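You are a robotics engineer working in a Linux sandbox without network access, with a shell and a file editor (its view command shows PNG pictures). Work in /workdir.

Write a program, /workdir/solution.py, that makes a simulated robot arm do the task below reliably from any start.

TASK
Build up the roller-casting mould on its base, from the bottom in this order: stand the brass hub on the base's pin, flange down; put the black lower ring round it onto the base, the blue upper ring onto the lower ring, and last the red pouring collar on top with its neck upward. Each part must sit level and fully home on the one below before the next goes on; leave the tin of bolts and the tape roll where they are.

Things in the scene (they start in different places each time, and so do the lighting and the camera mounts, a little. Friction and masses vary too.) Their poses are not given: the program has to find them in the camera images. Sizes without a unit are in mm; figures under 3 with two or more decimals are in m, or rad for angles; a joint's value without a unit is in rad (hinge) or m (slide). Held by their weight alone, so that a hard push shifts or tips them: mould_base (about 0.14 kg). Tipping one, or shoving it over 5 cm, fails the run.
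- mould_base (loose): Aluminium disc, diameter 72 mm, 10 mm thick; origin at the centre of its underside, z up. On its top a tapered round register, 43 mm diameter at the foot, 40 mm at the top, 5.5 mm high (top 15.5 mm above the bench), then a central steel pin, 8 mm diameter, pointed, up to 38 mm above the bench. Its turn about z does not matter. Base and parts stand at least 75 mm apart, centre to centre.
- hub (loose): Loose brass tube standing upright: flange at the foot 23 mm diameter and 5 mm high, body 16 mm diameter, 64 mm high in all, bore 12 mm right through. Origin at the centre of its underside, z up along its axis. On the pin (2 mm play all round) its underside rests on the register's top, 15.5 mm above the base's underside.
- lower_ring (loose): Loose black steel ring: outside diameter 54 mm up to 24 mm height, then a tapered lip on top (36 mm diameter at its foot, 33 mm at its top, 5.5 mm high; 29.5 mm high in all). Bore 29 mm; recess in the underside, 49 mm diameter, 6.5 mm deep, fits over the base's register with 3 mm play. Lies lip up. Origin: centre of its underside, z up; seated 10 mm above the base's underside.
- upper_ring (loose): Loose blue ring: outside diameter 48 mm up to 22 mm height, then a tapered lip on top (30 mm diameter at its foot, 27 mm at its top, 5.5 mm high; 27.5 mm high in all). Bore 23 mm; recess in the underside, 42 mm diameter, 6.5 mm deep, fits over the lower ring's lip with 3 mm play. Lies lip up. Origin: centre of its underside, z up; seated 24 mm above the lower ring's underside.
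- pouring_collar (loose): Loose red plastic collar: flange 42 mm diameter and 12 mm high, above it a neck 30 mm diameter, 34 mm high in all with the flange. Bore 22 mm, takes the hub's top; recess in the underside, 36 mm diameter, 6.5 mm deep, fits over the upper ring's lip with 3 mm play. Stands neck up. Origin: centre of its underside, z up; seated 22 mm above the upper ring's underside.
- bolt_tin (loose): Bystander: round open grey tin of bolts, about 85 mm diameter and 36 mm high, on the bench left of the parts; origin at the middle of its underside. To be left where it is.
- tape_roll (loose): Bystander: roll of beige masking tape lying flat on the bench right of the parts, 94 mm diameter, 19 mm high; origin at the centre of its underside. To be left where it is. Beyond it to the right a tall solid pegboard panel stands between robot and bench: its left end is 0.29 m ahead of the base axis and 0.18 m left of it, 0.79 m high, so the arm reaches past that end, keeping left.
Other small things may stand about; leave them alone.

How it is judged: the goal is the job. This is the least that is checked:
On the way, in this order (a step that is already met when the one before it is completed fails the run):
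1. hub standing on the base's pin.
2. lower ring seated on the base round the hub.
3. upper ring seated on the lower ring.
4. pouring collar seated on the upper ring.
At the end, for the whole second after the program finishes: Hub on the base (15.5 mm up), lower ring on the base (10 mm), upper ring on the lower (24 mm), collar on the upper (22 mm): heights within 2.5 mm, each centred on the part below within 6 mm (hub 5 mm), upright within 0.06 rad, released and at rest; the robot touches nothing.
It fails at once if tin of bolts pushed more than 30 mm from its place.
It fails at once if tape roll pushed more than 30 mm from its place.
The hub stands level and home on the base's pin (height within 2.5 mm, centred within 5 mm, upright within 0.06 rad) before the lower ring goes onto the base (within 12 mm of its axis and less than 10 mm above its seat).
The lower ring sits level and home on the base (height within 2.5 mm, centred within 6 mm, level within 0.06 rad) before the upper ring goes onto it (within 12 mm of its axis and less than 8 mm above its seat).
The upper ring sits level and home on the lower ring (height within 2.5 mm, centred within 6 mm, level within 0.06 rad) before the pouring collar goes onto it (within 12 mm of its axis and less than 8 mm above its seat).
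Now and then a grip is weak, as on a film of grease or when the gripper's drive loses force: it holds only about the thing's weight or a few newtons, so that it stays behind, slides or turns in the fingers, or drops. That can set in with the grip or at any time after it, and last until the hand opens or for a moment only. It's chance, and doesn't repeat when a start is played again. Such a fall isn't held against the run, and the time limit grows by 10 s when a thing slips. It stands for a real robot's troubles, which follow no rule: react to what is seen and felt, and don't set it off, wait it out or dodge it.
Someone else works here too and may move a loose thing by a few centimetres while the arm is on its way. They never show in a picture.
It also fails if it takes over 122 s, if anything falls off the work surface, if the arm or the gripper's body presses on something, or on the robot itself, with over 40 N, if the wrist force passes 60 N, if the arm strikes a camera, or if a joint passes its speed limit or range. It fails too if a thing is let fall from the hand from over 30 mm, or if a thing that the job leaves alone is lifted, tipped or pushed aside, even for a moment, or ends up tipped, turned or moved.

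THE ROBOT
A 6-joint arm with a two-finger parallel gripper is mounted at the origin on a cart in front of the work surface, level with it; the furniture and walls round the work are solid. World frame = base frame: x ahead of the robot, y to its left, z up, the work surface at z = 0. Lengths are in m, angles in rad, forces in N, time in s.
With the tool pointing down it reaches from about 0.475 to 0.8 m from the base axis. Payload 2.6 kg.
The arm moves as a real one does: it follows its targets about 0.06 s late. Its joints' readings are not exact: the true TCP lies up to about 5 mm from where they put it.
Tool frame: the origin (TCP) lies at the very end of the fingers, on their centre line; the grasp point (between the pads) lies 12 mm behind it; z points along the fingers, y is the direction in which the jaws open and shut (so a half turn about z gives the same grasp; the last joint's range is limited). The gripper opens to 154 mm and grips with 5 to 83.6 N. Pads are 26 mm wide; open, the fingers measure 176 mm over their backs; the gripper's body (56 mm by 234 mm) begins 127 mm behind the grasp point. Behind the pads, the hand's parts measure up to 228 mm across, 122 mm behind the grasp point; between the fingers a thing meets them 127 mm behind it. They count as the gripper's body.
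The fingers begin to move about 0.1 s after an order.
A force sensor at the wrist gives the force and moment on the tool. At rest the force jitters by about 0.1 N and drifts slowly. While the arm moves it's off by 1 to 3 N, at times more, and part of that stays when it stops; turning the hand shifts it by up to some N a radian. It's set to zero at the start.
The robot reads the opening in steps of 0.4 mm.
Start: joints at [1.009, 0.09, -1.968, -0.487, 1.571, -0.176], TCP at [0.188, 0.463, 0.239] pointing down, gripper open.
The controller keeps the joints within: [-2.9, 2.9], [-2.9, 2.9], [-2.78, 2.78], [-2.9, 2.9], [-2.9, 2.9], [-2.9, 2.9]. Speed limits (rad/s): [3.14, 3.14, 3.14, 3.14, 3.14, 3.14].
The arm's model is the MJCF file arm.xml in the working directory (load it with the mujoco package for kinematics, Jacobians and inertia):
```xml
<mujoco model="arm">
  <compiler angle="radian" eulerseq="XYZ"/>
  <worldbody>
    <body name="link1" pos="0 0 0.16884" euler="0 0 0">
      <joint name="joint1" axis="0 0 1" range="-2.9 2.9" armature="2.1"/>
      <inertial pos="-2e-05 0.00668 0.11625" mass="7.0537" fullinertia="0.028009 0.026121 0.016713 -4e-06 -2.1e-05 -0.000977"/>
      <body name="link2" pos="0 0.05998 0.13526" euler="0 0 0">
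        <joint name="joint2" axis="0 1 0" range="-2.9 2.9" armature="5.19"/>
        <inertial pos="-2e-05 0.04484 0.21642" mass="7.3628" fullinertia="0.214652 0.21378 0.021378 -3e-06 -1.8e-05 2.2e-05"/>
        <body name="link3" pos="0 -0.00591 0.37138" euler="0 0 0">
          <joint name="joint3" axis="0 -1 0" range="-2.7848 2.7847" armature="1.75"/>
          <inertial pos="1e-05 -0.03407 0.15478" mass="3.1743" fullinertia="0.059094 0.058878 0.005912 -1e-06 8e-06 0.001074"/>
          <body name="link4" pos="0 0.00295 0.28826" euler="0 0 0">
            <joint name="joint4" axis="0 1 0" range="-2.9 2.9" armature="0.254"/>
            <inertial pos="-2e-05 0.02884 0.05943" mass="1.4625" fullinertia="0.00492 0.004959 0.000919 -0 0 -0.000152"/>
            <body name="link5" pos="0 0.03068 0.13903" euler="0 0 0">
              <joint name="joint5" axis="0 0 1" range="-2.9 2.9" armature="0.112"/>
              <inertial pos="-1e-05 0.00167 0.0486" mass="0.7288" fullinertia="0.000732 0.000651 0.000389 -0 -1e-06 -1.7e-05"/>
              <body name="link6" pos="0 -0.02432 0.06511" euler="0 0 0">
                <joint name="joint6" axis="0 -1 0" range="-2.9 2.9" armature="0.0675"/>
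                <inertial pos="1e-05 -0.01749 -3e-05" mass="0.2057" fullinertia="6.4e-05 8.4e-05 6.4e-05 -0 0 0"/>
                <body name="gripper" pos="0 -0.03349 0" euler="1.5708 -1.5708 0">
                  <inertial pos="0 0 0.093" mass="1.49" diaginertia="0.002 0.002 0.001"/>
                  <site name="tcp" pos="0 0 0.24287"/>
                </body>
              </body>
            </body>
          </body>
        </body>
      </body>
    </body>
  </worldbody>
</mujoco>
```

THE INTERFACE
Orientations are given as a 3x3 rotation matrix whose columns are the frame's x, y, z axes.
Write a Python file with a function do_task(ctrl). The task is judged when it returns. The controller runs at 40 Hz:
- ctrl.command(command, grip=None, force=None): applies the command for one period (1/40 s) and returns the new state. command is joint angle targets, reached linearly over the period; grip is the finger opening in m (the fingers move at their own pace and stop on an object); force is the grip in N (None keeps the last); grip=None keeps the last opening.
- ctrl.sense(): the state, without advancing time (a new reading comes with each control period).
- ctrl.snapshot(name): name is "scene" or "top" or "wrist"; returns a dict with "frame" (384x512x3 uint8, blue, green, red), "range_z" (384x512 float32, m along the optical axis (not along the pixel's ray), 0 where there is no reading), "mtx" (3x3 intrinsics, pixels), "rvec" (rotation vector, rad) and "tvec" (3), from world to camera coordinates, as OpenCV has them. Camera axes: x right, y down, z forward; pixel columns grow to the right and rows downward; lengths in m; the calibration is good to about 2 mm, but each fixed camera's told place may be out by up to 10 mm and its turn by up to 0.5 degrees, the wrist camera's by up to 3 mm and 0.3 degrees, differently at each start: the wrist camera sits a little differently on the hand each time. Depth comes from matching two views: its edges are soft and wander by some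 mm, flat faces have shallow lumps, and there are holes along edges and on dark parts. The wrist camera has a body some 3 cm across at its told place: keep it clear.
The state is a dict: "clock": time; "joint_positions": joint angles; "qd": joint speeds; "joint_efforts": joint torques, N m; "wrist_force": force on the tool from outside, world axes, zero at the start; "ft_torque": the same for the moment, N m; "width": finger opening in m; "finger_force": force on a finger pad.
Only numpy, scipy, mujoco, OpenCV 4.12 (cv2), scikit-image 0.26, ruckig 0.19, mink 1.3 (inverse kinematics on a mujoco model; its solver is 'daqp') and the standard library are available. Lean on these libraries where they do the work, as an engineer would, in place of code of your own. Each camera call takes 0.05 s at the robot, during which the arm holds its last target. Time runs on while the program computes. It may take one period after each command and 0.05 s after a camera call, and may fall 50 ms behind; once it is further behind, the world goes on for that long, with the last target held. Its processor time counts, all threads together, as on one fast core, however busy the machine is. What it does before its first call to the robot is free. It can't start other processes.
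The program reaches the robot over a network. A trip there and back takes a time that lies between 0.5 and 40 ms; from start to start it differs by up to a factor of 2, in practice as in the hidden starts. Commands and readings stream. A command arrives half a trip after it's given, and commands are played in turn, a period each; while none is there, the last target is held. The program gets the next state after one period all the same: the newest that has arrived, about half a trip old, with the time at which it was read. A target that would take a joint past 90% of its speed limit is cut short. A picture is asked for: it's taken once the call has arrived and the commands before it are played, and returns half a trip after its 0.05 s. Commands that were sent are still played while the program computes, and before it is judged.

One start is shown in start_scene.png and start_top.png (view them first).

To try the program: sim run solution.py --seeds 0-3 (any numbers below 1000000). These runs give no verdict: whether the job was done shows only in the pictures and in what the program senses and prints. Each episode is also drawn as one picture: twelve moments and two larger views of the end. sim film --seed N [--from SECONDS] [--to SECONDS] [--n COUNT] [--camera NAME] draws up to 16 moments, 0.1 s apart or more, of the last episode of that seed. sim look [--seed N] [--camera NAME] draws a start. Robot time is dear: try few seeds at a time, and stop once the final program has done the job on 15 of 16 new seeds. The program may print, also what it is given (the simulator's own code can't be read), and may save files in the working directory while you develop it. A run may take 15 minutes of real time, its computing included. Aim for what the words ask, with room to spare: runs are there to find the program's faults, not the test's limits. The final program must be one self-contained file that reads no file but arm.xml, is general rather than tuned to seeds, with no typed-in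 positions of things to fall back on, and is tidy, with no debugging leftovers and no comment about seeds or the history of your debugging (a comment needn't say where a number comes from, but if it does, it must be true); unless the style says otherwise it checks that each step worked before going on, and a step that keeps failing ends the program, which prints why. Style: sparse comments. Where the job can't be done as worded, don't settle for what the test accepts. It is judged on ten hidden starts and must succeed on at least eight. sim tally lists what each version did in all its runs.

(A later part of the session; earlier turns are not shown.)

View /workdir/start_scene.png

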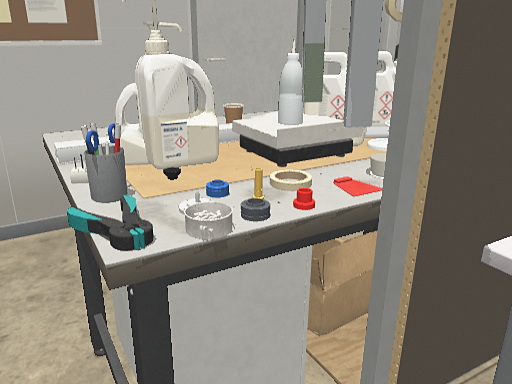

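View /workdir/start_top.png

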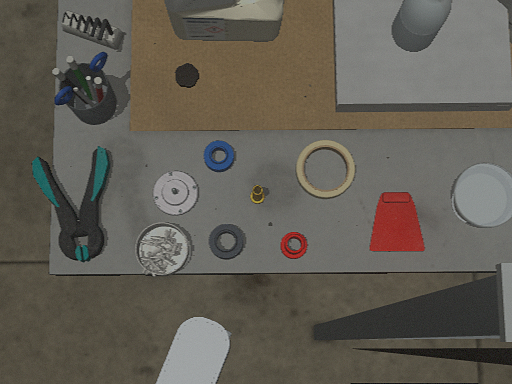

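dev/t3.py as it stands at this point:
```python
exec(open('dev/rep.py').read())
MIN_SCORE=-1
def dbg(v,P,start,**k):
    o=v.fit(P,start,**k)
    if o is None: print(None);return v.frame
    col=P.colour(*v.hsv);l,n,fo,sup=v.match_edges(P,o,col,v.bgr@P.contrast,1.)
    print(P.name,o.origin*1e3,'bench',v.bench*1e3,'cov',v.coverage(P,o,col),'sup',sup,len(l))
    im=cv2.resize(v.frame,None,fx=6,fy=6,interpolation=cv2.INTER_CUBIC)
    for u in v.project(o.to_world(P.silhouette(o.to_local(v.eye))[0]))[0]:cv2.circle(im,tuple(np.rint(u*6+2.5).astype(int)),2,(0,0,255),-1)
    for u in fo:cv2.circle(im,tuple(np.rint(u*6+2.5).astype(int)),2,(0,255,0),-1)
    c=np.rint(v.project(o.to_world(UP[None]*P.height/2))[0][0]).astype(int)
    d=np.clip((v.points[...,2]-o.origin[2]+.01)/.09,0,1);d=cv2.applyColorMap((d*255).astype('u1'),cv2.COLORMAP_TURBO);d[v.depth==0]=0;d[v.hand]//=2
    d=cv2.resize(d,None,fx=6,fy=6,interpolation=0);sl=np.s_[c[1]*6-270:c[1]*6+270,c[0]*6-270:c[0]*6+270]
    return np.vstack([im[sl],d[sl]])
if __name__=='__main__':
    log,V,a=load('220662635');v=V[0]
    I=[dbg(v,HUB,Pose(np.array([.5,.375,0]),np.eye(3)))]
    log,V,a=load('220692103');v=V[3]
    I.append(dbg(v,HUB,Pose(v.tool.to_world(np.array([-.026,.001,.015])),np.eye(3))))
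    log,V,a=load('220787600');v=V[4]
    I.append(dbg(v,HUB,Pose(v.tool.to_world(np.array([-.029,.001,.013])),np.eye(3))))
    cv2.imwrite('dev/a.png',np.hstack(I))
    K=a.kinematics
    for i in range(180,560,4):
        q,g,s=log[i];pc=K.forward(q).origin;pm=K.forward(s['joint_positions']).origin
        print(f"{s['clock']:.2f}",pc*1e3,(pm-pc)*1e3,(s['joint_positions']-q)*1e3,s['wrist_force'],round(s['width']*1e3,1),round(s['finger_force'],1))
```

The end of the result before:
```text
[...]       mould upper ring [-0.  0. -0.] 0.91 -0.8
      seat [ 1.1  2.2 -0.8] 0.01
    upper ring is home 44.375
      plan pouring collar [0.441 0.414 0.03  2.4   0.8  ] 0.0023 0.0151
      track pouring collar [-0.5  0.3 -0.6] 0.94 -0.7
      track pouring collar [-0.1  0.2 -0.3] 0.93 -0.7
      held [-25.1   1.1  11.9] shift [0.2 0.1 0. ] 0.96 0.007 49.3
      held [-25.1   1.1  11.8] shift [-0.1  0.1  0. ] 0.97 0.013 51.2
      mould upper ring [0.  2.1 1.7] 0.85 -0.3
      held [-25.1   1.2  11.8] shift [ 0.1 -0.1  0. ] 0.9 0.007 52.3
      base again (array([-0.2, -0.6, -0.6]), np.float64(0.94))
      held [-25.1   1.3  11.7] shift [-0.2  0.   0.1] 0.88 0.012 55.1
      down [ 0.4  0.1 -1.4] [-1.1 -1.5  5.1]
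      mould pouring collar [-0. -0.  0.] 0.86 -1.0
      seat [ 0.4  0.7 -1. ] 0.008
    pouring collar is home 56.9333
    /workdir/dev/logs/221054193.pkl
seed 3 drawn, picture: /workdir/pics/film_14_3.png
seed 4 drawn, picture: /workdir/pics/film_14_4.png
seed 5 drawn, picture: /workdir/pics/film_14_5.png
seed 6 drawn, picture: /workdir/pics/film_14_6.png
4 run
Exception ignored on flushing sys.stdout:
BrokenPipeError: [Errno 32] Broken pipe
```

```bash
cd /workdir; cat > dev/t4.py <<'E'
exec(open('dev/rep.py').read())
log,shots=pickle.load(open(f'dev/logs/{sys.argv[1]}.pkl','rb'));K=Kinematics()
qd=np.array([s['qd'] for q,g,s in log]);i=abs(qd).max(1).argmax();print('max',log[i][2]['clock'],qd[i])
for q,g,s in log[::int(sys.argv[4]) if len(sys.argv)>4 else 1]:
    if float(sys.argv[2])<s['clock']<float(sys.argv[3]):
        pc=K.forward(q).origin;pm=K.forward(s['joint_positions']).origin
        print(f"{s['clock']:.3f}",pc*1e3,(pm-pc)*1e3,s['qd'],s['wrist_force'],s['ft_torque'],round(s['width']*1e3,1),round(s['finger_force'],1))
E
python dev/t4.py 221054193 35.3 39.3 2
```

View /workdir/pics/film_14_6.png

```text
max 45.275 [ 0.17 -0.56  1.2   2.79 -0.18  1.49]
35.350 [505.11 361.74  29.66] [1.54 1.74 1.22] [-0.    0.   -0.03  0.02  0.01 -0.  ] [ 0.51 -1.22 -0.47] [0.95 0.92 0.02] 47.9 15.0
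35.400 [505.11 361.74  29.66] [0.77 0.92 0.25] [-0.    0.   -0.03  0.02  0.01 -0.  ] [ 0.43 -1.26 -1.73] [0.98 0.99 0.01] 47.9 15.0
35.450 [505.11 361.74  29.66] [ 0.3   0.44 -0.2 ] [ 0.   -0.   -0.01 -0.   -0.   -0.  ] [ 0.31 -1.36 -1.42] [ 0.98  1.01 -0.02] 47.9 15.0
35.592 [505.11 361.74  29.77] [ 0.2   0.28 -0.34] [ 0.    0.   -0.01  0.    0.    0.  ] [ 0.45 -1.34 -1.32] [0.98 0.95 0.02] 47.9 15.0
35.642 [505.11 361.74  30.25] [ 0.07  0.18 -0.92] [-0.   -0.   -0.01 -0.   -0.    0.  ] [ 0.37 -1.45 -1.25] [0.97 0.96 0.02] 47.9 15.0
35.692 [505.11 361.74  31.55] [ 0.04  0.16 -2.18] [-0.   -0.01 -0.01  0.01  0.   -0.  ] [ 0.46 -1.21 -1.17] [1.   0.95 0.04] 47.9 15.0
35.742 [505.11 361.74  34.08] [-0.23 -0.16 -4.57] [-0.   -0.04 -0.02  0.06 -0.   -0.  ] [ 0.07 -1.46 -1.55] [1.01 1.   0.01] 47.9 15.0
35.792 [505.1  361.73  37.97] [-0.48 -0.44 -7.51] [ 0.   -0.09 -0.02  0.09  0.    0.  ] [ 0.2  -1.14 -2.36] [1.04 1.   0.02] 47.9 15.0
35.842 [505.1  361.73  43.23] [ -0.69  -0.57 -10.45] [ 0.   -0.16 -0.03  0.14  0.    0.  ] [ 0.   -1.59 -2.42] [1.05 1.03 0.01] 47.9 15.0
35.892 [505.1  361.73  49.63] [ -0.74  -0.66 -12.96] [-0.   -0.23 -0.03  0.19 -0.   -0.  ] [ 0.15 -1.18 -2.56] [1.05 1.03 0.01] 47.9 15.0
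35.942 [505.1  361.73  56.77] [ -0.61  -0.56 -14.49] [-0.   -0.3  -0.03  0.25 -0.    0.  ] [ 0.55 -1.81 -2.57] [1.04 1.01 0.02] 47.9 15.0
35.992 [505.1  361.73  64.24] [ -0.37  -0.31 -14.94] [ 0.   -0.35 -0.03  0.29 -0.   -0.  ] [-0.32 -1.45 -2.23] [1.01 1.   0.01] 47.9 15.0
36.042 [505.1  361.73  71.74] [ -0.09   0.02 -14.59] [ 0.   -0.37 -0.02  0.32 -0.   -0.  ] [-0.4  -1.78 -1.21] [0.99 0.97 0.03] 47.9 15.0
36.092 [505.1  361.73  79.24] [  0.13   0.23 -14.07] [-0.   -0.37 -0.01  0.34 -0.   -0.  ] [-1.02 -1.24 -0.78] [0.97 0.94 0.03] 47.9 15.0
36.142 [505.1  361.73  86.65] [  0.26   0.29 -13.63] [-0.   -0.36 -0.01  0.35 -0.    0.  ] [-0.09 -0.85 -0.54] [0.97 0.93 0.02] 47.9 15.0
36.192 [505.1  361.73  93.62] [  0.21   0.32 -12.99] [-0.   -0.35 -0.    0.35 -0.   -0.  ] [ 0.48 -1.33 -0.2 ] [0.97 0.95 0.03] 47.9 15.0
36.242 [505.1  361.73  99.72] [  0.02   0.11 -11.76] [-0.   -0.34 -0.    0.34 -0.   -0.  ] [ 0.61 -1.22  0.29] [0.96 0.95 0.03] 47.9 15.0
36.292 [505.1  361.73 104.59] [-0.2  -0.18 -9.74] [-0.   -0.31 -0.    0.32 -0.    0.  ] [ 0.41 -2.19 -0.51] [0.94 0.92 0.02] 47.9 15.0
36.342 [505.11 361.74 108.07] [-0.48 -0.48 -7.21] [-0.   -0.26  0.    0.27 -0.   -0.  ] [ 0.7  -1.57 -0.66] [0.91 0.9  0.02] 47.9 15.0
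36.392 [505.11 361.74 110.2 ] [-0.81 -0.82 -4.71] [ 0.   -0.19  0.    0.21 -0.   -0.  ] [ 0.12 -1.25 -0.34] [0.9  0.88 0.04] 47.9 15.0
36.442 [505.11 361.74 111.22] [-1.24 -1.26 -2.87] [-0.   -0.11 -0.    0.15  0.   -0.  ] [-0.07 -1.06  0.35] [0.9  0.9  0.02] 47.9 15.0
36.492 [505.11 361.74 111.54] [-1.62 -1.78 -1.86] [-0.   -0.05  0.01  0.1  -0.02 -0.  ] [-0.1  -1.73 -0.51] [ 0.92  0.95 -0.02] 47.9 15.0
36.542 [505.11 361.74 111.54] [-1.61 -1.84 -1.37] [-0.   -0.    0.03  0.03  0.    0.  ] [ 0.03 -1.22 -0.97] [0.98 0.97 0.01] 47.9 15.0
36.592 [504.99 361.73 111.56] [-1.2  -1.6  -1.14] [-0.    0.    0.02  0.01  0.01  0.  ] [ 0.35 -1.28 -1.33] [0.98 0.94 0.03] 47.9 15.0
36.642 [504.21 361.65 111.56] [-0.18 -1.25 -0.9 ] [ 0.   -0.    0.02 -0.    0.   -0.  ] [ 0.45 -1.56 -0.89] [0.98 0.96 0.02] 47.9 15.0
36.692 [502.07 361.44 111.56] [ 2.22 -0.77 -0.53] [ 0.   -0.01  0.   -0.   -0.01 -0.  ] [ 0.54 -1.21 -0.43] [0.98 0.91 0.07] 47.9 15.0
36.742 [497.94 361.04 111.56] [ 6.23 -0.45 -0.63] [-0.   -0.   -0.01  0.01  0.01  0.  ] [ 0.49 -1.17 -1.11] [1.   0.93 0.05] 47.9 15.0
36.792 [491.57 360.41 111.55] [12.2  -0.37 -0.31] [ 0.   -0.08 -0.12 -0.03 -0.04  0.  ] [ 1.51  0.03 -1.53] [1.15 0.89 0.17] 47.9 15.0
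36.842 [482.94 359.57 111.55] [18.62 -0.99  0.8 ] [ 0.07 -0.16 -0.33 -0.19 -0.01  0.  ] [ 3.57 -2.01  0.08] [0.9  0.66 0.18] 47.9 15.0
36.892 [472.27 358.53 111.54] [23.13 -0.85  0.82] [ 0.18 -0.21 -0.5  -0.21  0.01  0.06] [ 2.38 -1.01 -0.94] [0.95 0.76 0.16] 47.9 15.0
36.942 [460.15 357.34 111.54] [26.05 -0.46  0.43] [ 0.23 -0.27 -0.62 -0.27  0.    0.09] [ 0.31  0.23 -0.71] [1.02 0.9  0.11] 47.9 15.0
36.992 [447.28 356.09 111.53] [28.17 -0.4   0.42] [ 0.27 -0.32 -0.71 -0.3  -0.    0.11] [ 2.37 -0.79 -0.95] [0.97 0.9  0.08] 47.9 15.0
37.042 [434.32 354.84 111.52] [29.07 -0.29  0.7 ] [ 0.32 -0.35 -0.75 -0.3   0.    0.14] [ 0.27 -2.36  0.3 ] [0.94 0.92 0.07] 47.9 15.0
37.092 [421.95 353.64 111.51] [28.4  -0.08  0.96] [ 0.34 -0.36 -0.75 -0.28  0.01  0.16] [-0.63 -2.72 -0.19] [0.94 0.99 0.03] 47.9 15.0
37.142 [410.84 352.57 111.51] [26.36 -0.06  1.16] [ 0.35 -0.34 -0.71 -0.24  0.    0.17] [-0.59 -2.4   0.99] [ 0.93  1.06 -0.01] 47.9 15.0
37.192 [401.65 351.69 111.5 ] [23.03 -0.12  1.36] [ 0.33 -0.32 -0.62 -0.17  0.05  0.12] [-1.35 -0.03 -2.09] [ 1.12  1.28 -0.05] 46.8 15.0
37.242 [394.69 351.02 111.5 ] [18.9  -0.51  1.72] [ 0.29 -0.27 -0.52 -0.13  0.07  0.16] [-1.08 -1.71 -0.89] [ 0.88  1.16 -0.08] 46.8 15.0
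37.292 [389.99 350.57 111.49] [14.44 -0.79  2.06] [ 0.24 -0.22 -0.4  -0.1   0.03  0.13] [-0.55 -2.75 -0.13] [ 0.83  1.11 -0.08] 46.8 15.0
37.342 [387.4  350.32 111.49] [10.07 -0.94  2.24] [ 0.17 -0.15 -0.28 -0.06  0.03  0.1 ] [-1.31 -1.98 -0.71] [ 0.83  1.15 -0.08] 46.8 15.0
37.392 [386.33 350.22 111.49] [ 6.33 -0.95  2.19] [ 0.11 -0.09 -0.17 -0.06  0.03  0.07] [-0.99 -1.26 -1.2 ] [ 0.85  1.16 -0.07] 46.8 15.0
37.442 [386.11 350.2  111.49] [ 3.69 -0.76  2.  ] [ 0.06 -0.04 -0.09 -0.04  0.02  0.04] [-0.56 -1.73 -0.51] [ 0.86  1.14 -0.05] 46.8 15.0
37.492 [386.11 350.2  111.49] [ 2.43 -0.68  1.68] [ 0.02 -0.   -0.03 -0.02  0.01  0.02] [-0.5  -1.68 -0.65] [ 0.87  1.12 -0.02] 46.8 15.0
37.542 [386.11 350.2  111.49] [ 2.07 -0.65  1.38] [ 0.    0.   -0.01 -0.01  0.01  0.01] [-0.19 -1.3  -1.3 ] [0.89 1.09 0.01] 46.8 15.0
37.750 [386.11 350.2  111.49] [ 1.15 -0.19  0.98] [ 0.01 -0.   -0.01 -0.    0.01  0.  ] [ 0.39 -1.6  -1.1 ] [0.86 1.06 0.01] 46.8 15.0
37.800 [386.21 350.12 111.5 ] [ 0.8  -0.04  0.85] [ 0.01 -0.   -0.01 -0.01  0.    0.  ] [ 0.36 -1.47 -0.78] [0.87 1.05 0.02] 46.8 15.0
37.850 [386.56 349.84 111.52] [0.3  0.38 0.82] [ 0.   -0.   -0.01 -0.03  0.    0.  ] [ 0.51 -1.2  -1.  ] [0.88 1.07 0.02] 46.8 15.0
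37.900 [387.34 349.22 111.58] [-0.48  1.17  0.89] [-0.    0.   -0.05 -0.13  0.   -0.  ] [ 0.42 -1.3  -1.45] [0.9  1.09 0.02] 46.8 15.0
37.950 [388.7  348.17 111.66] [-1.53  2.49  1.38] [-0.   -0.   -0.13 -0.33 -0.   -0.24] [ 0.11 -0.87 -1.12] [0.89 1.08 0.03] 46.8 15.0
38.000 [390.62 346.66 111.79] [-3.    4.68  2.42] [ 0.    0.01 -0.24 -0.61 -0.   -0.39] [ 0.63 -1.14 -1.18] [0.86 1.08 0.02] 46.8 15.0
38.050 [393.13 344.7  111.95] [-4.81  7.78  3.55] [ 0.    0.09 -0.36 -0.95  0.   -0.6 ] [ 0.12 -0.26  0.07] [0.84 1.   0.09] 46.8 15.0
38.100 [396.21 342.28 112.15] [-7.33 10.65  3.64] [-0.02  0.18 -0.5  -1.26 -0.03 -0.82] [-0.33 -0.26 -0.52] [0.89 1.15 0.06] 46.8 15.0
38.150 [399.83 339.44 112.38] [-9.45 12.45  3.48] [-0.1   0.27 -0.6  -1.63 -0.04 -1.05] [-1.05  0.16 -1.26] [0.87 1.24 0.03] 46.8 15.0
38.200 [403.85 336.29 112.65] [-10.44  13.54   3.72] [-0.15  0.4  -0.68 -2.01 -0.03 -1.29] [-0.48 -0.23 -0.55] [0.77 1.2  0.03] 46.8 15.0
38.250 [408.08 332.97 112.92] [-10.99  14.41   4.1 ] [-0.19  0.54 -0.72 -2.32  0.01 -1.49] [ 0.18  0.6  -0.87] [0.75 1.24 0.05] 46.8 15.0
38.300 [412.36 329.61 113.2 ] [-10.97  14.34   4.67] [-0.24  0.68 -0.7  -2.53  0.   -1.62] [-0.39 -0.12 -0.36] [0.69 1.3  0.04] 46.8 15.0
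38.350 [416.52 326.36 113.47] [-10.34  13.55   5.22] [-0.29  0.79 -0.62 -2.61  0.17 -1.69] [-0.52 -1.88 -0.61] [ 0.53  1.22 -0.  ] 46.8 15.0
38.400 [420.37 323.33 113.72] [-10.    13.     4.79] [-0.31  0.86 -0.53 -2.54  0.25 -1.68] [ 0.81 -2.61 -0.51] [0.49 1.28 0.  ] 46.8 15.0
38.450 [423.75 320.68 113.94] [-9.4  12.08  4.04] [-0.33  0.85 -0.42 -2.34  0.3  -1.58] [-0.24 -1.65 -0.9 ] [ 0.45  1.34 -0.01] 46.8 15.0
38.500 [426.56 318.48 114.12] [-8.25 10.79  3.48] [-0.33  0.78 -0.31 -2.04  0.33 -1.42] [ 0.11 -1.28 -0.34] [ 0.37  1.33 -0.02] 46.8 15.0
38.550 [428.79 316.73 114.27] [-6.96  9.43  2.97] [-0.3   0.66 -0.22 -1.67  0.33 -1.2 ] [-0.25 -1.63 -1.13] [ 0.29  1.35 -0.04] 46.8 15.0
38.600 [430.45 315.43 114.38] [-5.67  8.26  2.64] [-0.26  0.53 -0.15 -1.31  0.3  -0.96] [ 1.08 -1.64 -1.42] [ 0.26  1.36 -0.03] 46.8 15.0
38.650 [431.52 314.58 114.45] [-4.33  7.21  2.61] [-0.21  0.39 -0.1  -0.97  0.25 -0.73] [ 0.75 -1.5  -0.44] [ 0.24  1.36 -0.03] 46.8 15.0
38.700 [432.08 314.15 114.48] [-3.02  6.23  2.75] [-0.16  0.27 -0.06 -0.66  0.18 -0.51] [ 1.02 -2.1  -0.45] [ 0.2   1.35 -0.03] 46.8 15.0
38.750 [432.3  313.98 114.5 ] [-2.03  5.52  2.87] [-0.09  0.15 -0.04 -0.38  0.11 -0.3 ] [ 0.88 -2.03 -0.86] [ 0.19  1.36 -0.04] 46.8 15.0
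38.800 [432.33 313.96 114.5 ] [-1.45  5.22  3.06] [-0.04  0.06 -0.02 -0.18  0.07 -0.15] [ 0.3  -1.2  -1.02] [ 0.22  1.37 -0.03] 46.8 15.0
38.850 [432.33 313.96 114.5 ] [-1.24  5.11  3.15] [-0.02  0.02 -0.01 -0.05  0.03 -0.05] [ 0.3  -0.58 -0.59] [0.24 1.38 0.01] 46.8 15.0
38.900 [432.33 313.96 114.5 ] [-1.06  4.62  3.  ] [-0.02  0.   -0.01 -0.01  0.01 -0.02] [ 0.4  -0.77 -1.01] [0.25 1.4  0.01] 46.8 15.0
38.950 [432.33 313.96 114.5 ] [-0.89  3.99  2.77] [-0.02  0.01 -0.01 -0.01  0.   -0.01] [ 0.46 -0.72 -0.94] [0.25 1.38 0.01] 46.8 15.0
39.000 [432.33 313.96 114.5 ] [-0.72  3.31  2.39] [-0.02  0.01 -0.01 -0.    0.   -0.  ] [-0.   -0.47 -0.76] [0.25 1.39 0.  ] 46.8 15.0
39.050 [432.33 313.96 114.5 ] [-0.55  2.59  1.92] [-0.02  0.01 -0.01  0.    0.   -0.  ] [ 0.04 -0.53 -0.81] [ 0.25  1.38 -0.  ] 46.8 15.0
39.100 [432.33 313.96 114.5 ] [-0.39  1.95  1.48] [-0.02  0.01 -0.01 -0.    0.   -0.  ] [ 0.06 -0.47 -1.07] [ 0.25  1.39 -0.01] 46.8 15.0
39.250 [432.29 313.96 114.5 ] [-0.02  0.68  0.61] [-0.01  0.01 -0.   -0.    0.   -0.  ] [ 0.33 -0.72 -0.72] [0.25 1.39 0.  ] 46.8 15.0
```

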